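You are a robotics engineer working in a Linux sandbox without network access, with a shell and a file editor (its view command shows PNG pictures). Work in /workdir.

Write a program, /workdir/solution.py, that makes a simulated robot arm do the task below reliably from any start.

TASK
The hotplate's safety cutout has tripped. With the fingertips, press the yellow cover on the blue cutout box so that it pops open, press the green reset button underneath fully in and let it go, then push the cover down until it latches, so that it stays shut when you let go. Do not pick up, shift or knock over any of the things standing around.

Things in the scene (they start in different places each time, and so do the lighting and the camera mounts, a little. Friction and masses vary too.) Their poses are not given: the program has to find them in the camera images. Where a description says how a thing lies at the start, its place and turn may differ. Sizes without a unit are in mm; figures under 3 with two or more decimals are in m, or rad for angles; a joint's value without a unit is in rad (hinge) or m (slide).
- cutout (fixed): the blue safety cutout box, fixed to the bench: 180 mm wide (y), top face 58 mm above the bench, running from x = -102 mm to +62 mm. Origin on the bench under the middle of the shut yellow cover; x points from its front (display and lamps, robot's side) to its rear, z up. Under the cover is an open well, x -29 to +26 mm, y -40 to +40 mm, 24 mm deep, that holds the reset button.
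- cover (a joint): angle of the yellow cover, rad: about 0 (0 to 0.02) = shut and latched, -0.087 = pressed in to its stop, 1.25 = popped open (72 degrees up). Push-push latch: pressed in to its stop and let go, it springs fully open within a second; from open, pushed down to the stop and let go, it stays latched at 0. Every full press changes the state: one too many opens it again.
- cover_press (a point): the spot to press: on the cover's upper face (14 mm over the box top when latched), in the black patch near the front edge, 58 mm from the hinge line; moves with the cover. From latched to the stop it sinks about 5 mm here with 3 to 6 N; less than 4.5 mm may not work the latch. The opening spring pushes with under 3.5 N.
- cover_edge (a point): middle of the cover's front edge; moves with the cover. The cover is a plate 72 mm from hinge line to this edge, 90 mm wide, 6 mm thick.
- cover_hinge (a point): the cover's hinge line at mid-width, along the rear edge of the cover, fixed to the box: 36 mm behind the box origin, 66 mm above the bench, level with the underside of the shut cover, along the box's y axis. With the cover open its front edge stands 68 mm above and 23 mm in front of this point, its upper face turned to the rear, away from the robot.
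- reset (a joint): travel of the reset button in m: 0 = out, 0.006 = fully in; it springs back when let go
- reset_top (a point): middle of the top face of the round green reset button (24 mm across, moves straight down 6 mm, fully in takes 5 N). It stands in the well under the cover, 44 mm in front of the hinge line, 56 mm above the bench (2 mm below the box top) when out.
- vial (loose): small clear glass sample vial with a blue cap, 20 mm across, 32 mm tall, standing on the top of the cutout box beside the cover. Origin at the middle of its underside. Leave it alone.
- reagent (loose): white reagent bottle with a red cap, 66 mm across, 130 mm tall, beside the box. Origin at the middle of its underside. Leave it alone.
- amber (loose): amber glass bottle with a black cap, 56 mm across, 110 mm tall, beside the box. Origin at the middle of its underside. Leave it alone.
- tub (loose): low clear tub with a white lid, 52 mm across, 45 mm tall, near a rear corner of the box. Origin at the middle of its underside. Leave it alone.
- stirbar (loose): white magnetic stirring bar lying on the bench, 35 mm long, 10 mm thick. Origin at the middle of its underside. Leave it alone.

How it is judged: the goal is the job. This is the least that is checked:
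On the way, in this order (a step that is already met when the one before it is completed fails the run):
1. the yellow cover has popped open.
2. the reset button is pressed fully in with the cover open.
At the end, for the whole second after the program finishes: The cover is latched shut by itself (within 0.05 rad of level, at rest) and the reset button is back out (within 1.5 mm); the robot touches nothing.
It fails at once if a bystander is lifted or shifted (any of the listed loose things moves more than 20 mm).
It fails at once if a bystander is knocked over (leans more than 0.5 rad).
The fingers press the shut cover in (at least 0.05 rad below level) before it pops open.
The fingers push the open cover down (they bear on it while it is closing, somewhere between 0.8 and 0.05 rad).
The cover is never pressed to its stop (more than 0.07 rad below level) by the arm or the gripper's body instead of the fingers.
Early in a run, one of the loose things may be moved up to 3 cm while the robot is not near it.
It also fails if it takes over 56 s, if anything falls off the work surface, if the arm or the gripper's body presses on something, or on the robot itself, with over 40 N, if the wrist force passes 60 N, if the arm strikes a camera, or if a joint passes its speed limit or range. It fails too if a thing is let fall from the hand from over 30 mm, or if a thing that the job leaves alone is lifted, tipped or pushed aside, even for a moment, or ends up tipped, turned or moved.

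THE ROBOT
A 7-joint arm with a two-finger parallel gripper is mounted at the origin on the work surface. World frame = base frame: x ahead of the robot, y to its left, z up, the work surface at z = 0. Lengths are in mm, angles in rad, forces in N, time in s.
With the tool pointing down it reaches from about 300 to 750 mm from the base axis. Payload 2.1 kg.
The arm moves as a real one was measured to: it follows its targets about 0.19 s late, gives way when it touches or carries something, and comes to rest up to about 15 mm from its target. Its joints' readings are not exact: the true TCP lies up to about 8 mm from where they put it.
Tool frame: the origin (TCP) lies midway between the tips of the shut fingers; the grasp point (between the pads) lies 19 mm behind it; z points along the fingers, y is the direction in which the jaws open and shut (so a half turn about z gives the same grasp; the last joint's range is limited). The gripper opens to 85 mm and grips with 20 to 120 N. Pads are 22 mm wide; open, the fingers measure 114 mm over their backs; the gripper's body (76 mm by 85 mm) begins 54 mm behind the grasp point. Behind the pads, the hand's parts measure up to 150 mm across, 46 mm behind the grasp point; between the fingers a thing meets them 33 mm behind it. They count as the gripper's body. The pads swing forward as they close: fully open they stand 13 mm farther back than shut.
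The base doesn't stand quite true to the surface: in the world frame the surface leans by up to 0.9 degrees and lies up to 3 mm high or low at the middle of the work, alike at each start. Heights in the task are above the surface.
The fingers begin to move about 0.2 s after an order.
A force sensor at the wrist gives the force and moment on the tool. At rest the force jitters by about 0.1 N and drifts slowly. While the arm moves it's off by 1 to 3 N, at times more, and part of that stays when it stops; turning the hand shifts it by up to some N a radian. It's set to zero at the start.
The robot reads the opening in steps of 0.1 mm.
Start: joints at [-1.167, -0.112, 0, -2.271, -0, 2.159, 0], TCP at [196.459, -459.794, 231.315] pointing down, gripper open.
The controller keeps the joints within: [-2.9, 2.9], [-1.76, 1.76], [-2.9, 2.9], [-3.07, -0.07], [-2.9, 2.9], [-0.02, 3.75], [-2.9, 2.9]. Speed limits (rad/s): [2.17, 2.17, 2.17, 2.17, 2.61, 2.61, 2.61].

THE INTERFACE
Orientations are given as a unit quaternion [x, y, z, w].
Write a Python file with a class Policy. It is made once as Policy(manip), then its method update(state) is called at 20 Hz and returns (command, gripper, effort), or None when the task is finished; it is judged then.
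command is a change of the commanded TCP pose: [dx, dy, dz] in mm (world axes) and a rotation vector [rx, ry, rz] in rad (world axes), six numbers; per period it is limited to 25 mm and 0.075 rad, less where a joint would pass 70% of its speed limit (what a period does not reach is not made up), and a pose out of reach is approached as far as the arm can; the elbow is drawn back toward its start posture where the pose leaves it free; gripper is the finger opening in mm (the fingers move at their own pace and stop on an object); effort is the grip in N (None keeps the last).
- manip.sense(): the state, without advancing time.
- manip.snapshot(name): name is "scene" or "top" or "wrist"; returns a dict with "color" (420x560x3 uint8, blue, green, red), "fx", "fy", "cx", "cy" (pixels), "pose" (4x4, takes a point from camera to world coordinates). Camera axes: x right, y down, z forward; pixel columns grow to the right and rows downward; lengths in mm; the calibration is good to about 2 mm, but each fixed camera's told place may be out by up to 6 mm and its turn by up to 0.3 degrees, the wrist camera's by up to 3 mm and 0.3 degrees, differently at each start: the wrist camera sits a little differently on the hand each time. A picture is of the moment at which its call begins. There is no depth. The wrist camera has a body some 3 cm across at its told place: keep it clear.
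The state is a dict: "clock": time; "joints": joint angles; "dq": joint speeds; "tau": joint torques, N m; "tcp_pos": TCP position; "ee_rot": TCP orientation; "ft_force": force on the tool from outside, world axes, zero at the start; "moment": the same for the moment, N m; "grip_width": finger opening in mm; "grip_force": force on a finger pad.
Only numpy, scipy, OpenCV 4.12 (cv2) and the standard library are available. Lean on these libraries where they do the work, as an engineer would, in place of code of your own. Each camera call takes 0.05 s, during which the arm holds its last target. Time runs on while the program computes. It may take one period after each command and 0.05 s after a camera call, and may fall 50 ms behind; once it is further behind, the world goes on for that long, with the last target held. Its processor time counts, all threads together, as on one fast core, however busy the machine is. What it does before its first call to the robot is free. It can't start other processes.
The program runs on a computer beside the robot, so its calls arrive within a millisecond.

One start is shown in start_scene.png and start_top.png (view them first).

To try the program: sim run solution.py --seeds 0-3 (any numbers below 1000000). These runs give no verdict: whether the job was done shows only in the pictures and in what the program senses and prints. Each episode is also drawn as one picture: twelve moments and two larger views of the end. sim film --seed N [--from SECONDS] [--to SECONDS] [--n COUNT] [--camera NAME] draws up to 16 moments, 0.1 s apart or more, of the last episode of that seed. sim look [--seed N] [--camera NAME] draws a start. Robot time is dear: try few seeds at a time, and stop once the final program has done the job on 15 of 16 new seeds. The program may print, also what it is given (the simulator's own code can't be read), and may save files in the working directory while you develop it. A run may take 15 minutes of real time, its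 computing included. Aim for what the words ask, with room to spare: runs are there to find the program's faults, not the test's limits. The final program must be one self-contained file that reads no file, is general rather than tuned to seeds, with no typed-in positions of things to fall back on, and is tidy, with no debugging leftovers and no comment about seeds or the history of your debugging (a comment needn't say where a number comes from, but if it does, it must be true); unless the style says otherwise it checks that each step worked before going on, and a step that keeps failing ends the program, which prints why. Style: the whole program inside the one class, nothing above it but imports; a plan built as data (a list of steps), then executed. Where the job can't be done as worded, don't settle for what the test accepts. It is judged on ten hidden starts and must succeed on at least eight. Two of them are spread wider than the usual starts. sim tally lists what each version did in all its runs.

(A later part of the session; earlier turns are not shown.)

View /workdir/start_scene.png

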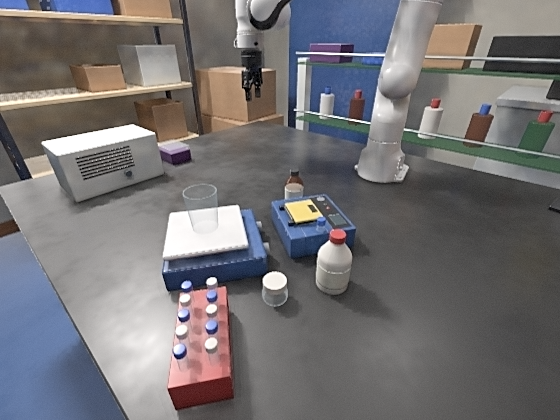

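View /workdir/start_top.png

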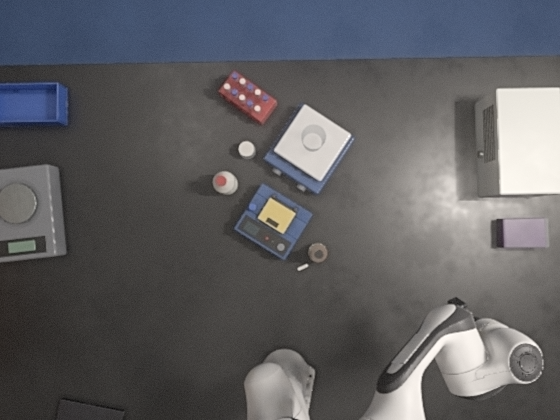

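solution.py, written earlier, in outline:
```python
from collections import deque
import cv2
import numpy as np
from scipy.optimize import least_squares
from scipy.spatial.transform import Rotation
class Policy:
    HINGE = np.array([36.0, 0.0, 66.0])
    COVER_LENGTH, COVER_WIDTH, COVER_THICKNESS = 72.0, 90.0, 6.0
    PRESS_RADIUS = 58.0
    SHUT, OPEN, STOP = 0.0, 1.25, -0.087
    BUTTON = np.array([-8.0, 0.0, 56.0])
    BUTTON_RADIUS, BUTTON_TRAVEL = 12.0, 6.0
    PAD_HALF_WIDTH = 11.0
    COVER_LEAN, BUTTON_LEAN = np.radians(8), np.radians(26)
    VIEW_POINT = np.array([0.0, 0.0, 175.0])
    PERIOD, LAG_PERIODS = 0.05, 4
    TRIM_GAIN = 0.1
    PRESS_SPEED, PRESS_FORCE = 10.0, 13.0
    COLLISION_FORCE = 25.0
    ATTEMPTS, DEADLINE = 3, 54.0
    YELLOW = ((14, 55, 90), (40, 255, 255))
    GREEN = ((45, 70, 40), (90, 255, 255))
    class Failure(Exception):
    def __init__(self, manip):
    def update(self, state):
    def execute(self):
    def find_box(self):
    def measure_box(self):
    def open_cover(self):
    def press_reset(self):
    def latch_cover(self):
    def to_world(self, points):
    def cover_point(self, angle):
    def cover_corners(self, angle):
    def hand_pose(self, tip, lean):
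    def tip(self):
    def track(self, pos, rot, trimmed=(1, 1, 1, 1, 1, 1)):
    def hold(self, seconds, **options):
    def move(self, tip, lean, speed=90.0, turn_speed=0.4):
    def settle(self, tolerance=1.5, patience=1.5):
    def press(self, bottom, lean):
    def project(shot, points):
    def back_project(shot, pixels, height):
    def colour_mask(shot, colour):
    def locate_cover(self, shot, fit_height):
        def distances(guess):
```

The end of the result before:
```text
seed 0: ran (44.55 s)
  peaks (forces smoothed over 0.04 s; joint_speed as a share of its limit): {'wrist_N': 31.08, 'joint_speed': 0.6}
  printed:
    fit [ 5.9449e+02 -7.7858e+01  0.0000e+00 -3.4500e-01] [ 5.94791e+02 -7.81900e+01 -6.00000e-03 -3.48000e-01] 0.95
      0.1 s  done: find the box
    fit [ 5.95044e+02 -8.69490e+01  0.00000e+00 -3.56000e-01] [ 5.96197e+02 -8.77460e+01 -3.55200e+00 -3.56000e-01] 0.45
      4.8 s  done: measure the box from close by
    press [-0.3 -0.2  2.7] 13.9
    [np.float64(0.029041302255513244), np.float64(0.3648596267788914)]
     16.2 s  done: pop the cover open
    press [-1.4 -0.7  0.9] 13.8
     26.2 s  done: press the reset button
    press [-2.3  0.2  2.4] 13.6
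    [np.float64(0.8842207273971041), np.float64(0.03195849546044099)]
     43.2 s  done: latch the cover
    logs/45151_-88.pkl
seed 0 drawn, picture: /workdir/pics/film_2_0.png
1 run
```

View /workdir/pics/film_2_0.png

```bash
cd /workdir; cat > plot.py <<'E'
import pickle,sys,cv2,numpy as np
from solution import Policy as P
from scipy.spatial.transform import Rotation as R
log,shots=pickle.load(open(sys.argv[1],'rb'))
np.set_printoptions(precision=1,suppress=True,linewidth=200)
ims=[]
for s in shots:
    im=s['color'].copy();p=P(None);p.origin=s['origin'];p.heading=R.from_quat(s['heading'])
    if s['name']=='wrist':
        for a in(0,1.25):
            for q in P.project(s,p.to_world(p.cover_corners(a))):cv2.circle(im,tuple(int(v) for v in q.round()),2,(0,0,255) if a else (255,0,255),-1)
        for q in P.project(s,np.array([p.to_world(p.BUTTON),s['pos'],s['pos']-R.from_quat(s['rot']).apply([11,0,0])])):cv2.circle(im,tuple(int(v) for v in q.round()),2,(255,255,0),-1)
    cv2.putText(im,'%.1f'%s['t'],(5,20),0,.7,(255,255,255));ims.append(im)
while len(ims)%3:ims.append(ims[0]*0)
cv2.imwrite('m.png',np.vstack([np.hstack(ims[i:i+3]) for i in range(0,len(ims),3)]))
if len(sys.argv)>2:
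  for l in log[::int(sys.argv[2])]:
    print('%5.2f'%l['clock'],'tip',l['tip'],'err',l['goal']-l['tcp_pos'],'trim',l['trim'][:3],np.degrees(l['trim'][3:]),'F',l['fbox'],'q',np.round(l['joints'][[0,2,4,5]]*10),l['grip_width'])
E
python3 plot.py logs/45151_-88.pkl 5
```

View /workdir/m.png

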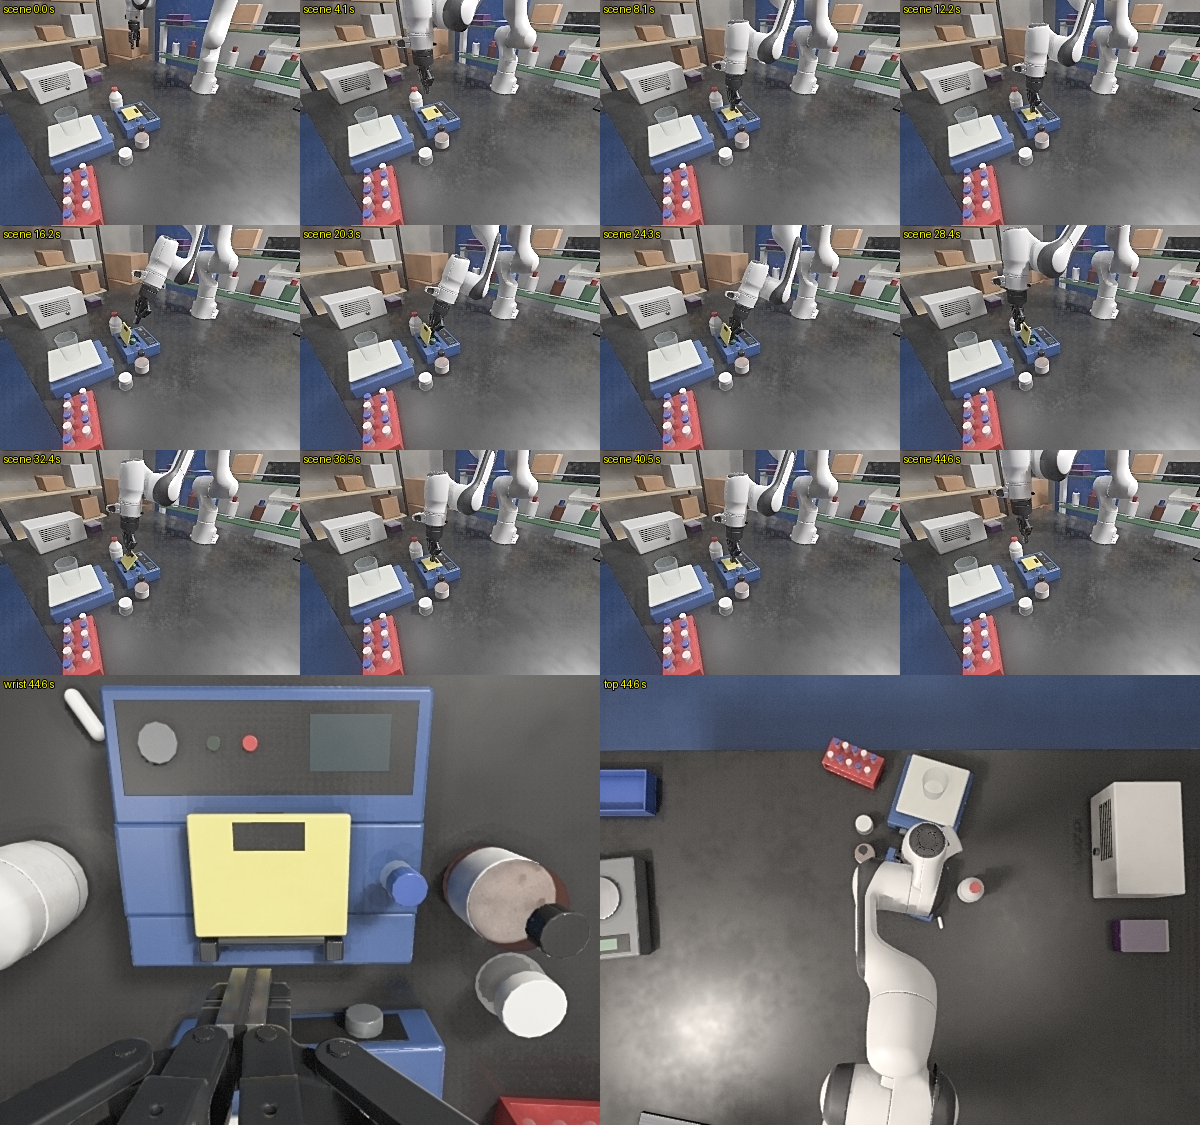

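```text
 0.00 tip [ 191.7 -448.7  229.8] err [0. 0. 0.] trim [0. 0. 0.] [0. 0. 0.] F [0. 0. 0.] q [-12.   0.  -0.  22.] 85.4
 0.30 tip [-252.7 -485.7  229.8] err [ 6.2  5.7 -0.4] trim [0. 0. 0.] [ 0.  0. -0.] F [ 0.  -0.1 -0. ] q [-12.  -0.   0.  22.] 73.2
 0.55 tip [-249.  -480.   228.1] err [25.1 24.1 -0.2] trim [0. 0. 0.] [-0. -0.  0.] F [-0.9 -0.4 -1.1] q [-12.   0.  -0.  22.] 36.111999999999995
 0.80 tip [-231.6 -451.9  223.3] err [39.4 40.9  2.3] trim [0. 0. 0.] [-0. -0.  0.] F [-1.3 -0.8 -1.2] q [-11.   0.  -0.  22.] 0.244
 1.05 tip [-204.9 -401.1  221.4] err [49.4 50.9  1. ] trim [0. 0. 0.] [-0. -0.  0.] F [-0.6 -0.2  0.6] q [-11.   1.   0.  22.] 0.0
 1.30 tip [-171.6 -334.9  219.4] err [55.5 55.4 -0.7] trim [0. 0. 0.] [-0. -0.  0.] F [-2.5 -1.5 -0.6] q [-10.   2.   0.  22.] 0.0
 1.55 tip [-139.3 -260.7  218.1] err [61.5 53.5 -3.2] trim [0. 0. 0.] [-0. -0.  0.] F [-1.4  1.   0.7] q [-9.  2.  0. 22.] 0.0
 1.80 tip [-107.6 -184.8  215.7] err [63.5 45.8 -4.5] trim [0. 0. 0.] [-0. -0.  0.] F [-2.5  0.5 -0.6] q [-8.  3.  0. 22.] 0.0
 2.05 tip [ -72.8 -115.3  213. ] err [55.3 36.4 -4.8] trim [0. 0. 0.] [-0. -0.  0.] F [1.3 1.2 0.5] q [-7.  3.  0. 22.] 0.0
 2.30 tip [-40.4 -59.5 208.5] err [40.  25.9 -2.5] trim [0. 0. 0.] [-0. -0.  0.] F [-1.1  1.4  1.3] q [-6.  4. -0. 22.] 0.0
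 2.55 tip [-16.8 -18.5 204.2] err [20.6 10.6  0.7] trim [0. 0. 0.] [-0. -0.  0.] F [-0.9 -0.  -0.1] q [-5.  4. -1. 22.] 0.0
 2.80 tip [ -5.    1.9 202.4] err [ 4.1 -3.5 -9.2] trim [ 2.8 -1.4  1.1] [-0.3  0.5 -0.1] F [-0.2  0.3 -0.9] q [-5.  4. -1. 22.] 0.0
 3.05 tip [ -2.2   1.1 192.6] err [  1.7  -1.9 -17.6] trim [ 3.  -1.6  0.5] [-0.4  0.6 -0.1] F [-0.5 -1.3  1.7] q [-4.  3. -1. 22.] 0.0
 3.30 tip [ -3.3  -0.6 173.5] err [ 3.3 -0.6  1.7] trim [ 4.6 -2.1 -1.2] [-0.7  0.1 -0.3] F [-0.6 -0.7 -0.7] q [-4.  3. -1. 22.] 0.0
 3.55 tip [ -0.6  -0.1 171.2] err [ 0.6 -0.2  4. ] trim [ 5.5 -2.3  0.8] [-1.  -0.4 -0.4] F [-0.7 -0.6 -0.4] q [-4.  3. -1. 22.] 0.0
 3.80 tip [  1.6   0.2 170.9] err [-1.6  0.3  4.2] trim [ 5.1 -2.2  2.8] [-1.  -0.6 -0.5] F [-0.7 -0.5  0. ] q [-4.  2. -1. 22.] 0.0
 4.05 tip [  2.8  -0.8 171. ] err [-2.4  1.7  4. ] trim [ 4.1 -1.7  4.9] [-0.8 -0.8 -0.6] F [-0.9 -0.3 -0.1] q [-3.  2. -1. 22.] 0.0
 4.30 tip [  3.7  -1.8 173.4] err [-2.9  3.   1.6] trim [ 2.7 -0.4  6.2] [-0.5 -0.9 -0.6] F [-0.6 -0.4  0. ] q [-3.  2. -1. 22.] 0.0
 4.55 tip [  4.1  -1.5 175.3] err [-3.3  2.9 -0.4] trim [1.2 1.2 6.4] [-0.1 -0.8 -0.7] F [-0.7 -0.  -0.3] q [-3.  2. -1. 22.] 0.0
 4.80 tip [  3.8  -0.1 175.7] err [-3.5  1.5 -0.8] trim [-0.6  2.1  6. ] [ 0.3 -0.8 -0.5] F [-0.9 -0.6 -0.5] q [-3.  2. -1. 22.] 0.0
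 5.10 tip [ -2.1   9.1 178.6] err [ -5.1   0.2 -12.1] trim [-2.2  2.5  5.7] [ 0.5 -0.7 -0.2] F [-1.2 -0.6 -0.3] q [-3.  2. -1. 22.] 0.0
 5.35 tip [ -4.2   8.5 166.2] err [ -9.3  -0.6 -29.6] trim [-2.2  2.5  5.7] [ 0.5 -0.7 -0.2] F [-0.4 -0.4  1.4] q [-3.  1. -1. 23.] 0.0
 5.60 tip [-11.2   7.1 135.3] err [ -9.   -2.5 -30.6] trim [-2.2  2.5  5.7] [ 0.5 -0.7 -0.2] F [-1.  -0.1  0.7] q [-3.  1. -1. 24.] 0.0
 5.85 tip [-22.    4.3 106.2] err [ -1.4  -4.  -18.3] trim [-2.1  2.2  5. ] [ 0.3 -0.8 -0.1] F [-0.5 -0.8 -0.6] q [-2.  1. -1. 26.] 0.0
 6.10 tip [-27.5   1.4  90.8] err [ 4.6 -3.2 -3.7] trim [-0.3  0.3  2.3] [-0.3 -0.9 -0.2] F [-0.9  0.1 -0.3] q [-2.  1. -1. 26.] 0.0
 6.35 tip [-26.2   0.3  88.9] err [ 3.8 -1.8 -1.9] trim [ 1.8 -0.8  1.2] [-0.7 -0.9 -0.3] F [-0.9 -0.4  0.1] q [-2.  1. -1. 26.] 0.0
 6.60 tip [-25.7  -0.1  88.3] err [ 3.5 -1.1 -1.3] trim [ 3.6 -1.5  0.4] [-0.8 -0.9 -0.3] F [-0.9 -0.5 -0.2] q [-2.  1. -1. 26.] 0.0
 6.85 tip [-25.7  -0.6  87.2] err [ 3.7 -0.7 -0.2] trim [ 5.4 -1.9  0.1] [-0.9 -0.8 -0.3] F [-0.6 -0.3 -0. ] q [-2.  0. -1. 26.] 0.0
 7.10 tip [-24.2  -0.7  86.9] err [ 2.3 -0.1  0.1] trim [ 6.9 -2.1  0.1] [-0.8 -0.8 -0.3] F [-0.9 -0.1  0.1] q [-2.  0. -1. 26.] 0.0
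 7.35 tip [-22.3  -0.5  86.8] err [ 0.2  0.4 -1.8] trim [ 7.5 -2.   0.1] [-0.8 -0.8 -0.3] F [-0.6 -0.3  0.1] q [-2.  0. -1. 26.] 0.0
 7.60 tip [-22.5  -0.5  84.9] err [ 0.3  0.4 -2.4] trim [ 7.5 -1.8  0.1] [-0.8 -0.8 -0.3] F [-0.8 -0.2 -0.4] q [-2.  0. -1. 26.] 0.0
 7.85 tip [-22.5  -0.5  82.3] err [ 0.3  0.3 -2.3] trim [ 7.7 -1.6  0.1] [-0.8 -0.8 -0.3] F [-0.5 -0.2  0. ] q [-2.  0. -1. 27.] 0.0
 8.10 tip [-22.4  -0.4  79.8] err [ 0.2  0.3 -2.3] trim [ 7.9 -1.5  0.1] [-0.8 -0.8 -0.3] F [-0.7 -0.2  0.2] q [-2.  0. -1. 27.] 0.0
 8.35 tip [-22.2  -0.3  77.3] err [ 0.   0.3 -2.4] trim [ 7.9 -1.3  0.1] [-0.8 -0.8 -0.3] F [-1.  -1.   0.4] q [-2.  0. -1. 27.] 0.0
 8.60 tip [-22.2  -0.3  74.9] err [-0.   0.3 -2.4] trim [ 7.9 -1.2  0.1] [-0.8 -0.8 -0.3] F [-1.1 -0.7  1.4] q [-2.  0. -1. 27.] 0.0
 8.85 tip [-22.2  -0.3  74.7] err [-0.   0.3 -4.7] trim [ 7.9 -1.   0.1] [-0.8 -0.8 -0.3] F [-2.  -0.6  2. ] q [-1.  0. -1. 27.] 0.0
 9.10 tip [-22.2  -0.3  74.5] err [-0.   0.2 -7. ] trim [ 7.9 -0.9  0.1] [-0.8 -0.8 -0.3] F [-2.7 -0.9  3.4] q [-1.  0. -1. 27.] 0.0
 9.35 tip [-22.4  -0.3  72.9] err [ 0.1  0.2 -8. ] trim [ 7.9 -0.8  0.1] [-0.8 -0.8 -0.3] F [-2.5 -0.7  3.5] q [-1.  0. -1. 27.] 0.0
 9.60 tip [-22.6  -0.2  70.8] err [ 0.3  0.1 -8.3] trim [ 8.  -0.8  0.1] [-0.8 -0.8 -0.3] F [-2.6 -1.   4.5] q [-1.  0. -1. 27.] 0.0
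 9.85 tip [-22.6  -0.2  69.8] err [ 0.3  0.1 -9.8] trim [ 8.  -0.8  0.1] [-0.8 -0.8 -0.3] F [-5.2 -1.4  7.5] q [-1.  0. -1. 27.] 0.0
10.10 tip [-22.6  -0.2  69.8] err [  0.3   0.1 -12.3] trim [ 8.  -0.8  0.1] [-0.8 -0.8 -0.3] F [-5.2 -1.4  7.7] q [-1. -0. -1. 27.] 0.0
10.35 tip [-22.6  -0.2  69.8] err [  0.3   0.1 -14.8] trim [ 8.  -0.8  0.1] [-0.8 -0.8 -0.3] F [-5.4 -1.5  8.9] q [-1. -0. -1. 27.] 0.0
10.60 tip [-22.6  -0.2  69.7] err [  0.3   0.1 -17.2] trim [ 8.  -0.8  0.1] [-0.8 -0.8 -0.3] F [-6.2 -1.4 10.7] q [-1. -0. -1. 27.] 0.0
10.85 tip [-22.6  -0.2  69.6] err [  0.3   0.  -19.7] trim [ 8.  -0.8  0.1] [-0.8 -0.8 -0.3] F [-7.2 -1.6 12.1] q [-1. -0. -1. 27.] 0.0
11.10 tip [-22.6  -0.2  69.6] err [  0.3   0.  -20.6] trim [ 8.  -0.8  0.1] [-0.8 -0.8 -0.3] F [-7.9 -1.8 13.7] q [-1. -0. -1. 27.] 0.0
11.35 tip [-22.6  -0.2  69.6] err [  0.3   0.  -20.6] trim [ 8.  -0.8  0.1] [-0.8 -0.8 -0.3] F [-8.  -1.7 13.7] q [-1. -0. -1. 27.] 0.0
11.60 tip [-22.6  -0.2  69.5] err [  0.4   0.  -16.9] trim [  8.1  -0.8 -10.1] [-0.4 -0.9 -0.5] F [-9.7 -2.  17.2] q [-1. -0. -1. 27.] 0.0
11.85 tip [-22.6  -0.2  69.4] err [ 0.4 -0.  -7.4] trim [  8.3  -0.8 -19. ] [-0.  -0.9 -0.7] F [-11.1  -2.8  20.5] q [-1. -0. -1. 27.] 0.0
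12.10 tip [-22.6  -0.1  69.4] err [ 0.6 -0.   3.8] trim [  8.5  -0.8 -23.8] [ 0.3 -1.  -0.7] F [-10.7  -3.   19.9] q [-1. -0. -1. 27.] 0.0
12.35 tip [-22.6  -0.1  69.6] err [ 0.6 -0.  12.1] trim [  8.8  -0.8 -23. ] [ 0.4 -1.  -0.5] F [-9.5 -2.6 15.4] q [-1. -0. -1. 27.] 0.0
12.60 tip [-22.5  -0.1  69.8] err [ 0.3  0.1 14.4] trim [  9.   -0.8 -17.8] [ 0.5 -1.  -0.2] F [-8.3 -2.2 10.8] q [-1. -0. -1. 27.] 0.0
12.85 tip [-22.4  -0.1  70. ] err [-6.4  2.6 20.8] trim [  9.2  -0.7 -10.7] [ 0.6 -1.   0.1] F [-6.5 -2.   5.3] q [-1. -0. -1. 27.] 0.0
13.10 tip [-20.6   0.3  75. ] err [-20.4   7.3  28. ] trim [ 6.4  0.3 -2.1] [ 0.6 -0.9  0.3] F [-0.7  0.5 -1. ] q [-1. -0. -1. 27.] 0.0
13.35 tip [-22.9   0.7  94.7] err [-29.   10.1  18.9] trim [-2.6  3.3  5. ] [ 0.7 -0.3  0.4] F [ 2.  -0.1  0.6] q [-1. -0. -1. 27.] 0.0
13.60 tip [-43.4  -0.2 113.7] err [-12.6   4.8   3.3] trim [-10.7   6.2   7.4] [0.8 0.4 0.4] F [-0.9 -0.1 -0.9] q [-1. -0. -1. 26.] 0.0
13.85 tip [-60.3  -0.8 119.6] err [ 7.1 -1.9  1.1] trim [-11.5   6.8   6.7] [0.8 0.6 0.2] F [-1.3 -0.6  0.2] q [-1. -0. -1. 26.] 0.0
14.10 tip [-57.1   1.6 121.6] err [ 9.2 -5.1  4. ] trim [-8.6  5.4  6. ] [ 0.3 -0.2 -0. ] F [-1.2  0.   1.2] q [-1. -0. -1. 27.] 0.0
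14.35 tip [-49.   -0.1 123.1] err [ 5.4 -2.   3.6] trim [-6.9  4.2  6.5] [ 0.1 -1.2 -0.2] F [-0.7 -0.1 -0.6] q [-1. -1. -4. 29.] 0.0
14.60 tip [-49.4  -1.6 123.4] err [ 6.5 -0.7  2.6] trim [-4.1  3.8  7.8] [ 0.2 -1.7 -0.3] F [-1.2 -0.4 -0.7] q [-1. -1. -7. 30.] 0.0
14.85 tip [-48.   -0.4 125.4] err [ 4.9 -1.3  0.5] trim [-1.4  3.2  8.4] [ 0.3 -1.6 -0.2] F [-0.8 -0.5 -0.7] q [-1. -1. -7. 30.] 0.0
15.10 tip [-47.8  -0.3 126. ] err [ 4.6 -1.3 -0.1] trim [1.  2.6 8.4] [ 0.3 -1.4 -0.1] F [-0.8 -0.2 -0.4] q [-1. -1. -7. 30.] 0.0
15.35 tip [-46.2  -0.7 127.2] err [ 3.3 -0.3 -1.2] trim [3.  2.1 8.1] [ 0.3 -1.1  0.1] F [-0.5 -0.6 -0.9] q [-1. -1. -7. 30.] 0.0
15.60 tip [-44.3  -1.5 128.5] err [ 1.8  1.  -2.6] trim [4.1 2.4 7. ] [ 0.3 -0.9  0.3] F [-0.3 -0.7 -0.5] q [-1. -1. -6. 30.] 0.0
15.85 tip [-43.8  -1.  129. ] err [ 1.1  0.7 -3.1] trim [4.8 2.9 5.5] [ 0.2 -0.6  0.4] F [-0.6 -0.3 -0.6] q [-1. -1. -6. 30.] 0.0
16.10 tip [-43.8  -0.3 129.1] err [ 0.9 -0.  -3.2] trim [5.3 3.  3.9] [ 0.1 -0.3  0.4] F [-0.6 -0.2 -0.5] q [-1. -1. -6. 30.] 0.0
16.40 tip [-43.7   0.8 128.3] err [ 2.  -1.6 -5.6] trim [5.6 2.7 2.5] [ 0.  -0.1  0.4] F [-1.1 -0.9 -0.2] q [-1. -1. -6. 30.] 0.0
16.65 tip [-42.6   1.3 124.2] err [  6.7  -3.9 -13.2] trim [6.1 2.  1.2] [-0.   0.1  0.3] F [-0.8 -0.5 -0. ] q [-1. -1. -6. 30.] 0.0
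16.90 tip [-38.2   0.3 111.9] err [ 11.1  -4.5 -17.2] trim [ 7.3  1.  -0.3] [-0.1 -0.   0.2] F [ 0.2  0.1 -0.2] q [-1. -1. -6. 30.] 0.0
17.15 tip [-28.6  -0.7  94.4] err [ 10.   -3.1 -14.8] trim [ 8.5  0.6 -1.3] [-0.1 -0.3  0.2] F [-1.3  0.3  0.7] q [-0. -2. -6. 31.] 0.0
17.40 tip [-18.8  -0.4  77.4] err [ 5.1 -1.5 -6.5] trim [10.   0.4 -2. ] [-0.1 -0.8  0.1] F [-1.1 -0.6 -0.9] q [ 0. -2. -6. 31.] 0.0
17.65 tip [-12.1   0.1  66.7] err [-0.9  0.2  3.3] trim [10.1  0.4 -1. ] [-0. -1.  0.] F [-0.7  0.2 -1.2] q [ 1. -3. -6. 31.] 0.0
17.90 tip [-9.9  0.4 66.3] err [-3.1  0.6  3.7] trim [8.9 0.6 1.1] [ 0.2 -1.2 -0.2] F [-0.9  0.1 -0.7] q [ 1. -3. -6. 32.] 0.0
18.15 tip [-8.6  1.8 67.5] err [-4.7 -0.1  2.4] trim [6.9 0.7 2.5] [ 0.2 -1.1 -0.1] F [-0.9 -0.5 -0.6] q [ 1. -3. -6. 32.] 0.0
18.40 tip [-7.4  1.8 68.4] err [-5.8  0.3  1.5] trim [4.2 0.8 3.5] [ 0.2 -1.   0.2] F [-0.6 -0.4 -0.4] q [ 1. -3. -6. 32.] 0.0
18.65 tip [-8.3  0.8 67.8] err [-4.7  0.9  2.2] trim [1.5 1.1 4.4] [ 0.2 -0.9  0.4] F [-0.9 -0.3 -0.8] q [ 1. -3. -5. 32.] 0.0
18.90 tip [-10.    0.4  66.7] err [-2.9  0.7  3.3] trim [-0.3  1.5  5.8] [ 0.3 -0.9  0.4] F [-0.4 -0.4 -0.6] q [ 1. -3. -5. 32.] 0.0
19.15 tip [-11.3   0.3  67.4] err [-1.7  0.3  2.6] trim [-1.4  1.8  7.4] [ 0.3 -0.9  0.5] F [-0.5 -0.7 -0.4] q [ 1. -3. -5. 32.] 0.0
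19.45 tip [-12.5   0.2  69.6] err [ 2.3 -1.1 -0.6] trim [-1.9  1.8  7.9] [ 0.3 -0.9  0.4] F [-0.9 -0.3 -0.6] q [ 1. -3. -5. 32.] 0.0
19.70 tip [-11.8  -0.9  70.3] err [ 2.   0.2 -3.8] trim [-1.3  1.8  7.9] [ 0.3 -0.9  0.4] F [-0.6 -0.4 -0.6] q [ 1. -3. -4. 32.] 0.0
19.95 tip [-11.7  -0.8  70.4] err [ 1.9  0.2 -6.4] trim [-0.4  2.   7.9] [ 0.3 -0.9  0.4] F [-0.6 -0.7 -0.3] q [ 1. -3. -4. 32.] 0.0
20.20 tip [-12.4   0.4  70. ] err [ 2.1 -1.2 -8.5] trim [0.6 1.6 7.9] [ 0.3 -0.9  0.4] F [-0.6 -0.4 -0.2] q [ 1. -3. -4. 32.] 0.0
20.45 tip [-12.3   0.4  68.4] err [ 2.  -1.1 -9.3] trim [1.6 1.  7.9] [ 0.3 -0.9  0.4] F [-0.7 -0.3 -0.5] q [ 2. -3. -4. 32.] 0.0
20.70 tip [-12.   -0.5  65.5] err [ 2.1 -0.2 -9. ] trim [2.7 0.7 7.9] [ 0.3 -0.9  0.4] F [-0.3 -0.2 -0.8] q [ 2. -3. -3. 32.] 0.0
20.95 tip [-12.   -0.8  63. ] err [ 2.1  0.1 -8.9] trim [3.7 0.7 7.9] [ 0.3 -0.9  0.4] F [-0.9 -0.7 -0.3] q [ 2. -3. -3. 32.] 0.0
21.20 tip [-12.   -0.7  60.5] err [ 2.1  0.  -8.9] trim [4.8 0.7 7.9] [ 0.3 -0.9  0.4] F [-0.6 -0.4  0.1] q [ 2. -3. -3. 32.] 0.0
21.45 tip [-12.   -0.9  58. ] err [ 2.2  0.2 -8.9] trim [5.8 0.8 7.9] [ 0.3 -0.9  0.4] F [-0.7 -0.3 -0.3] q [ 2. -3. -3. 32.] 0.0
21.70 tip [-11.9  -0.9  56.9] err [  2.1   0.2 -10.3] trim [6.9 0.9 7.9] [ 0.3 -0.9  0.4] F [-2.3 -0.6  1.3] q [ 2. -3. -3. 32.] -0.0
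21.95 tip [-11.8  -0.9  55.5] err [  2.    0.2 -11.5] trim [7.9 1.  7.9] [ 0.3 -0.9  0.4] F [-2.7 -0.3  2.3] q [ 2. -3. -2. 32.] -0.0
22.20 tip [-11.8  -0.9  54. ] err [  2.    0.2 -12.5] trim [8.7 1.1 7.9] [ 0.3 -0.9  0.4] F [-3.5 -0.5  2.8] q [ 2. -3. -2. 32.] -0.0
22.45 tip [-11.8  -0.8  52.6] err [  1.9   0.2 -13.6] trim [8.7 1.1 7.9] [ 0.3 -0.9  0.4] F [-4.1 -0.5  3.8] q [ 2. -3. -2. 32.] -0.0
22.70 tip [-11.7  -0.8  51.3] err [  1.8   0.2 -14.7] trim [8.7 1.1 7.9] [ 0.3 -0.9  0.4] F [-6.  -1.2  6.4] q [ 2. -3. -2. 32.] -0.0
22.95 tip [-11.5  -0.7  51.2] err [  1.7   0.2 -17.2] trim [8.7 1.1 7.9] [ 0.3 -0.9  0.4] F [-8.3 -1.7  8. ] q [ 2. -3. -2. 32.] -0.0
23.20 tip [-11.5  -0.7  51.1] err [  1.6   0.2 -19.6] trim [8.7 1.1 7.9] [ 0.3 -0.9  0.4] F [-9.1 -2.   9.7] q [ 2. -3. -2. 32.] -0.0
23.45 tip [-11.5  -0.7  51. ] err [  1.6   0.2 -22. ] trim [8.7 1.1 7.9] [ 0.3 -0.9  0.4] F [-9.8 -2.3 11.2] q [ 2. -3. -1. 32.] -0.0
23.70 tip [-11.5  -0.7  50.9] err [  1.6   0.2 -22.9] trim [8.7 1.1 7.9] [ 0.3 -0.9  0.4] F [-10.6  -2.7  12.9] q [ 2. -3. -1. 32.] -0.0
23.95 tip [-11.4  -0.7  50.9] err [  1.6   0.2 -22.9] trim [8.7 1.1 7.9] [ 0.3 -0.9  0.4] F [-10.3  -2.6  12.7] q [ 2. -3. -1. 32.] -0.0
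24.20 tip [-11.4  -0.7  50.8] err [  1.3   0.3 -19.8] trim [ 9.5  1.2 -3.5] [-0.1 -0.8  0.4] F [-12.3  -3.1  16.1] q [ 2. -3. -1. 32.] -0.0
24.45 tip [-11.4  -0.5  50.5] err [  0.8   0.3 -11.4] trim [ 10.2   1.2 -13.8] [-0.4 -0.6  0.4] F [-14.  -5.  20.] q [ 2. -3. -1. 32.] -0.0
24.70 tip [-11.4  -0.4  50.6] err [ 0.   0.5 -0.5] trim [ 10.6   1.4 -20.4] [-0.8 -0.3  0.4] F [-14.   -5.2  19.3] q [ 2. -3. -1. 32.] -0.0
24.95 tip [-11.3  -0.4  50.9] err [-0.8  0.7  9.8] trim [ 10.7   1.6 -21.9] [-1.  -0.   0.4] F [-12.   -4.9  14.9] q [ 2. -3. -1. 32.] -0.0
25.20 tip [-11.4  -0.4  51.4] err [-1.2  0.9 16.6] trim [ 10.4   1.9 -18.1] [-1.   0.2  0.4] F [-6.5 -3.9  7.3] q [ 2. -4. -1. 32.] -0.0
25.45 tip [-11.2  -0.4  52.1] err [-1.9  1.  18.4] trim [  9.8   2.3 -10.6] [-0.8  0.3  0.3] F [-4.8 -2.8  3.8] q [ 3. -4. -1. 32.] -0.0
25.70 tip [-8.5  1.1 56.6] err [-14.3   4.   32.7] trim [ 9.   2.5 -5.7] [-0.6  0.4  0.3] F [-2.6 -2.   1.2] q [ 3. -4. -1. 32.] -0.0
25.95 tip [-7.6  3.4 76.8] err [-29.7   7.2  39.8] trim [ 9.   2.5 -5.7] [-0.6  0.4  0.3] F [-0.2  0.1 -0.1] q [ 4. -5. -1. 32.] 0.0
26.20 tip [-20.1   5.9 104.5] err [-23.4   2.1  21.7] trim [ 4.8  2.8 -2.3] [-0.2  0.4  0.1] F [-1.1 -1.2 -1.9] q [ 5. -6. -1. 31.] 0.0
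26.45 tip [-32.5   4.5 119.1] err [-4.6 -3.3 17.9] trim [-3.3  2.6  3.1] [ 0.4  0.4 -0.1] F [-0.7 -0.8 -0.7] q [ 6. -7. -2. 31.] 0.0
26.70 tip [-41.5  -2.5 130.9] err [16.5 -3.4 24.1] trim [-4.   2.5  3.9] [ 0.5  0.4 -0.1] F [-2.3  0.2 -1.5] q [ 5. -6. -1. 29.] 0.0
26.95 tip [-33.5  -3.7 159.4] err [14.1 -1.1  4.9] trim [0.3 2.7 5.5] [0.8 0.7 0.2] F [-1.  -0.6  0.2] q [ 4. -5.  0. 26.] 0.0
27.20 tip [-22.6  -1.1 174.3] err [18.9 -5.8 -9.4] trim [3.4 2.7 2.9] [0.8 1.1 0.4] F [-1.6 -1.1  0.8] q [ 3. -5.  1. 25.] 0.0
27.45 tip [ -4.4   0.8 169.4] err [ 31.4 -12.5  -4.4] trim [3.4 2.7 2.9] [0.8 1.1 0.4] F [-1.1 -0.1  0.6] q [ 3. -4.  1. 24.] 0.0
27.70 tip [ 26.2  -0.4 168.4] err [13.8 -4.7 -4.4] trim [5.  2.1 2.2] [0.9 1.1 0.4] F [-0.7 -0.4 -0.5] q [ 2. -4.  1. 24.] 0.0
28.00 tip [ 42.1  -0.3 162.5] err [ -1.1   0.7 -24.2] trim [5.5 2.2 1.7] [1.  1.  0.5] F [-0.2 -0.2  0.8] q [ 2. -3.  1. 24.] 0.0
28.25 tip [ 39.4   0.6 141.2] err [  1.1  -1.  -16.8] trim [5.7 2.  0.1] [1.  0.6 0.5] F [-1.5 -1.1 -0.7] q [ 1. -3.  1. 24.] 0.0
28.50 tip [ 42.3   0.9 121.9] err [-1.7 -0.3  2.5] trim [ 5.6  1.7 -1.1] [ 0.9 -0.2  0.5] F [-1.3 -1.1 -0.6] q [ 1. -3.  1. 24.] 0.0
28.75 tip [ 45.5   1.7 119.8] err [-5.   0.   4.4] trim [3.7 1.7 0.9] [ 0.8 -0.8  0.5] F [-1.3 -0.6  0.3] q [ 1. -2.  1. 25.] 0.0
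29.00 tip [ 46.3   2.5 118.6] err [-6.  -0.4  5.6] trim [0.8 1.6 3.5] [ 0.6 -0.9  0.5] F [-0.4 -0.4  0.2] q [ 1. -2.  1. 25.] 0.0
29.25 tip [ 44.1   2.4 120.7] err [-3.9 -1.1  3.4] trim [-1.7  1.1  5.8] [ 0.2 -0.9  0.5] F [-1.  -0.6 -0.3] q [ 0. -2.  1. 25.] 0.0
29.50 tip [ 41.7   0.8 123.8] err [-1.2 -0.6  0.4] trim [-2.8  0.7  6.5] [-0.1 -0.9  0.3] F [-1.2  0.1 -0.1] q [ 0. -2.  1. 25.] 0.0
29.75 tip [ 40.4   0.  124.6] err [ 0.4 -0.3 -0.5] trim [-2.9  0.6  6.4] [-0.2 -0.9 -0. ] F [-0.8  0.1 -0.2] q [ 0. -2.  1. 25.] 0.0
30.00 tip [ 40.1   0.1 124.2] err [ 0.6 -0.4 -0.1] trim [-2.6  0.4  6.2] [-0.3 -0.9 -0.2] F [-0.8 -0.2 -0.5] q [ 0. -2.  1. 25.] 0.0
30.25 tip [ 40.1   0.  123.9] err [-3.7  1.3  0.4] trim [-2.3  0.2  6.2] [-0.3 -0.9 -0.3] F [-0.6 -0.2 -0.3] q [-0. -2.  1. 25.] 0.0
30.50 tip [ 37.    0.  123.7] err [-6.1  2.2  0.4] trim [-2.9  0.4  6.5] [-0.3 -0.9 -0.3] F [-0.5 -0.1 -0.3] q [-0. -2.  0. 25.] 0.0
30.75 tip [ 30.8   0.3 123.8] err [-5.7  1.8 -0.5] trim [-3.7  0.6  6.7] [-0.3 -0.9 -0.3] F [-1.6 -0.2 -0.1] q [-0. -1.  0. 25.] 0.0
31.00 tip [ 24.2   0.2 123.3] err [-4.6  1.5 -1.4] trim [-4.2  0.7  6.6] [-0.3 -0.9 -0.3] F [-0.9 -0.3  0.2] q [-0. -1.  0. 25.] 0.0
31.25 tip [ 18.1   0.1 121.9] err [-3.9  1.4 -1.9] trim [-4.2  0.6  6.5] [-0.3 -0.9 -0.3] F [-0.  -0.  -0.6] q [-0. -1.  0. 25.] 0.0
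31.50 tip [ 14.3   0.1 120.9] err [-5.2  1.8 -3.4] trim [-4.6  0.7  6. ] [-0.3 -0.8 -0.3] F [-0.4 -0.3  0.7] q [-0. -1.  0. 25.] 0.0
31.75 tip [  9.3   0.1 119.1] err [-5.   1.8 -4.5] trim [-5.3  1.   5. ] [-0.3 -0.7 -0.3] F [-0.2  0.1  1.4] q [-0. -1.  0. 25.] 0.0
32.00 tip [  3.7   0.1 116.4] err [-4.1  1.4 -5.2] trim [-5.9  1.1  3.9] [-0.3 -0.6 -0.3] F [-0.3 -0.5  1.6] q [-0. -1.  0. 25.] 0.0
32.25 tip [ -1.8   0.1 113.1] err [-3.   1.  -5.6] trim [-5.9  1.1  2.6] [-0.3 -0.5 -0.3] F [-0.2 -0.2  1.7] q [-0. -1. -0. 26.] -0.0
32.50 tip [ -6.6   0.1 108.6] err [-2.1  0.7 -5.3] trim [-5.7  0.9  1.5] [-0.3 -0.5 -0.3] F [-0.8  0.4  3. ] q [-0. -1. -0. 26.] -0.0
32.75 tip [-10.7   0.1 103.7] err [-1.5  0.4 -4.9] trim [-5.2  0.7  0.8] [-0.3 -0.5 -0.3] F [-0.8 -0.2  3.8] q [-1. -1. -0. 26.] -0.0
33.00 tip [-14.3   0.1  99.3] err [-0.9  0.2 -5.4] trim [-4.6  0.4  0.1] [-0.3 -0.5 -0.3] F [-1.4 -0.6  3.2] q [-1. -1. -0. 26.] -0.0
33.25 tip [-17.    0.2  95.4] err [-0.7  0.1 -6.7] trim [-4.   0.1 -0.9] [-0.3 -0.5 -0.3] F [0.4 0.4 2.3] q [-1. -1. -0. 26.] -0.0
33.50 tip [-18.9   0.2  92.2] err [-0.7  0.  -8.8] trim [-3.5 -0.2 -2.7] [-0.3 -0.4 -0.3] F [0.2 0.7 2.4] q [-1. -1. -0. 26.] -0.0
33.75 tip [-21.1   0.3  87.3] err [ 1.3 -0.8 -3.9] trim [-3.1 -0.5 -5.1] [-0.3 -0.2 -0.3] F [0.2 0.2 2. ] q [-1. -1. -0. 26.] -0.0
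34.00 tip [-22.3   0.2  84.1] err [ 2.4 -1.1 -0.7] trim [-2.1 -1.  -6. ] [-0.3 -0.1 -0.3] F [-0.1  0.1  3. ] q [-1. -1. -0. 26.] -0.0
34.25 tip [-22.6   0.2  83.2] err [ 2.6 -1.2  0.3] trim [-0.8 -1.6 -6. ] [-0.4 -0.2 -0.3] F [-0.5  0.3  2.7] q [-1. -1. -0. 26.] -0.0
34.50 tip [-22.6   0.2  83. ] err [ 2.7 -1.2  0.4] trim [ 0.6 -2.2 -5.8] [-0.4 -0.2 -0.3] F [-0.5  0.6  2.8] q [-1. -1. -0. 26.] -0.0
34.75 tip [-22.6   0.2  83. ] err [ 2.7 -1.2  0.4] trim [ 1.9 -2.8 -5.6] [-0.4 -0.2 -0.3] F [-0.7  0.7  2.8] q [-1. -1. -0. 26.] -0.0
35.00 tip [-22.5   0.2  83. ] err [ 2.6 -1.2  0.4] trim [ 3.2 -3.4 -5.4] [-0.4 -0.3 -0.3] F [-1.3  0.7  2.8] q [-1. -1. -0. 26.] -0.0
35.25 tip [-22.5   0.2  83. ] err [ 2.6 -1.2  0.4] trim [ 4.5 -4.  -5.2] [-0.5 -0.3 -0.3] F [-2.2  0.6  3.3] q [-1. -1. -0. 26.] -0.0
35.50 tip [-22.5   0.2  82.8] err [ 0.1 -0.3 -1.4] trim [ 5.8 -4.6 -5.2] [-0.5 -0.3 -0.4] F [-2.5  0.4  3.5] q [-1. -1. -0. 26.] -0.0
35.75 tip [-22.9   0.2  81.6] err [ 0.5 -0.4 -2.6] trim [ 5.9 -4.8 -5.2] [-0.5 -0.3 -0.4] F [-2.   1.   3.1] q [-1. -1. -0. 26.] -0.0
36.00 tip [-23.5   0.2  79.1] err [ 1.  -0.6 -2.7] trim [ 6.3 -5.  -5.2] [-0.5 -0.3 -0.4] F [-2.2  0.9  3.8] q [-1. -1. -0. 27.] -0.0
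36.25 tip [-24.    0.2  76.5] err [ 1.5 -0.7 -2.5] trim [ 7.  -5.3 -5.2] [-0.5 -0.3 -0.4] F [-2.8  1.1  3.3] q [-1. -1. -0. 27.] -0.0
36.50 tip [-24.3   0.2  73.8] err [ 1.8 -0.9 -2.3] trim [ 7.8 -5.8 -5.2] [-0.5 -0.3 -0.4] F [-3.   1.   3.4] q [-1. -1. -0. 27.] -0.0
36.75 tip [-24.5   0.2  71.3] err [ 2.  -1.  -2.3] trim [ 8.8 -6.2 -5.2] [-0.5 -0.3 -0.4] F [-4.1  1.   3.7] q [-1. -1. -0. 27.] -0.0
37.00 tip [-24.5   0.2  69.7] err [ 1.9 -1.  -3.2] trim [ 9.4 -6.5 -5.2] [-0.5 -0.3 -0.4] F [-6.7  0.8  8.2] q [-1. -1. -0. 27.] -0.0
37.25 tip [-24.5   0.2  69.7] err [ 2.  -1.  -5.7] trim [ 9.4 -6.5 -5.2] [-0.5 -0.3 -0.4] F [-6.9  0.5  7.9] q [-1. -1. -0. 27.] -0.0
37.50 tip [-24.5   0.2  69.7] err [ 2.  -1.  -8.1] trim [ 9.4 -6.5 -5.2] [-0.5 -0.3 -0.4] F [-7.   0.4  9. ] q [-1. -1. -0. 27.] -0.0
37.75 tip [-24.5   0.2  69.6] err [  2.   -1.  -10.6] trim [ 9.4 -6.5 -5.2] [-0.5 -0.3 -0.4] F [-7.3  0.4 10.3] q [-1. -1. -0. 27.] -0.0
38.00 tip [-24.6   0.2  69.6] err [  2.  -1. -13.] trim [ 9.4 -6.5 -5.2] [-0.5 -0.3 -0.4] F [-7.7  0.4 11.8] q [-1. -1. -0. 27.] -0.0
38.25 tip [-24.6   0.2  69.5] err [  2.   -1.  -15.5] trim [ 9.4 -6.5 -5.2] [-0.5 -0.3 -0.4] F [-8.5  0.2 13.3] q [-1. -1. -0. 27.] -0.0
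38.50 tip [-24.6   0.2  69.5] err [  2.   -1.  -17.9] trim [ 9.4 -6.5 -5.2] [-0.5 -0.3 -0.4] F [-9.1  0.1 14.9] q [-1. -1. -0. 27.] -0.0
38.75 tip [-24.6   0.2  69.4] err [  2.   -1.  -20.4] trim [ 9.4 -6.5 -5.2] [-0.5 -0.3 -0.4] F [-9.9  0.1 16.3] q [-1. -0. -0. 27.] -0.0
39.00 tip [-24.6   0.2  69.4] err [  2.   -1.  -20.3] trim [ 9.4 -6.5 -5.2] [-0.5 -0.3 -0.4] F [-10.4  -0.2  17.2] q [-1. -0. -0. 27.] -0.0
39.25 tip [-24.6   0.2  69.4] err [  2.   -1.  -19.8] trim [ 9.8 -6.7 -9.3] [-0.5 -0.4 -0.3] F [-10.4  -0.   17.3] q [-1. -0. -0. 27.] -0.0
39.50 tip [-24.5   0.3  69.2] err [  2.   -1.  -13.7] trim [ 10.8  -7.2 -19.2] [-0.6 -0.8 -0.3] F [-14.2  -0.6  23.2] q [-1. -0. -0. 27.] 0.0
39.75 tip [-24.5   0.3  69.1] err [ 2.1 -1.1 -3.3] trim [ 11.8  -7.7 -26.7] [-0.6 -1.1 -0.3] F [-16.7  -0.9  26.8] q [-1. -0. -0. 27.] 0.0
40.00 tip [-24.4   0.3  69.2] err [ 2.1 -1.1  7.7] trim [ 12.8  -8.3 -29.5] [-0.7 -1.5 -0.3] F [-15.9  -0.6  23.6] q [-1. -0. -0. 27.] 0.0
40.25 tip [-24.3   0.3  69.5] err [ 2.1 -1.1 15.5] trim [ 13.8  -8.8 -26.9] [-0.7 -1.8 -0.3] F [-14.5  -0.3  18.1] q [-1. -0. -0. 27.] -0.0
40.50 tip [-24.2   0.3  69.7] err [ 2.1 -1.1 18. ] trim [ 14.8  -9.3 -19.9] [-0.8 -2.  -0.3] F [-13.1   0.2  12.4] q [-1. -0. -0. 27.] -0.0
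40.75 tip [-22.1  -0.   71. ] err [ 4.4 -1.6 33.9] trim [ 15.6  -9.7 -13. ] [-0.8 -2.2 -0.3] F [-4.6  0.1  2.7] q [-1. -0. -0. 27.] -0.0
41.00 tip [-3.3 -3.5 87.7] err [-4.3  5.5 49.1] trim [ 15.6  -9.7 -13. ] [-0.8 -2.2 -0.3] F [-1.3 -1.2 -0.7] q [-1. -0. -0. 26.] 0.0
41.25 tip [  9.5  -5.5 117.8] err [-8.9  9.3 47.8] trim [ 15.6  -9.7 -13. ] [-0.8 -2.2 -0.3] F [-0.2 -1.2 -1. ] q [-1. -0. -0. 25.] 0.0
41.50 tip [ 18.2  -6.6 148.6] err [-14.6  12.7  25.6] trim [11.  -5.9 -6.4] [-0.2 -1.3 -0. ] F [-0.5 -0.1 -0.6] q [-1. -0. -0. 23.] 0.0
41.75 tip [ 15.5  -4.4 161.8] err [-13.    9.7  12.8] trim [ 3.7 -0.1  1.8] [ 0.8 -0.1  0.3] F [-0.4  0.1  0. ] q [-1. -0. -0. 23.] 0.0
42.00 tip [  7.8  -1.1 168.7] err [-6.9  3.8  6.2] trim [-1.   2.9  6.1] [1.2 0.4 0.4] F [-0.1 -0.4 -0.7] q [-1. -0. -0. 22.] 0.0
42.25 tip [  3.7   0.2 173.7] err [-3.6  1.1  1.2] trim [-3.3  3.8  7.6] [1.4 0.5 0.5] F [ 0.1 -0.3  0.4] q [-1. -0.  0. 22.] 0.0
42.50 tip [  2.5   0.3 175.5] err [-2.4  0.6 -0.5] trim [-4.7  4.2  7.6] [1.4 0.5 0.5] F [-0.8 -0.7 -0.1] q [-1. -0.  0. 22.] 0.0
42.75 tip [  2.3   0.4 175.5] err [-2.2  0.4 -0.5] trim [-5.9  4.5  7.3] [1.4 0.5 0.5] F [-0.7 -0.4 -0.2] q [-1. -0.  0. 22.] 0.0
43.00 tip [  2.2   0.5 175.5] err [-2.2  0.3 -0.5] trim [-7.   4.6  7.1] [1.4 0.5 0.5] F [-0.6 -0.4  0.1] q [-1. -0.  0. 22.] 0.0
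```

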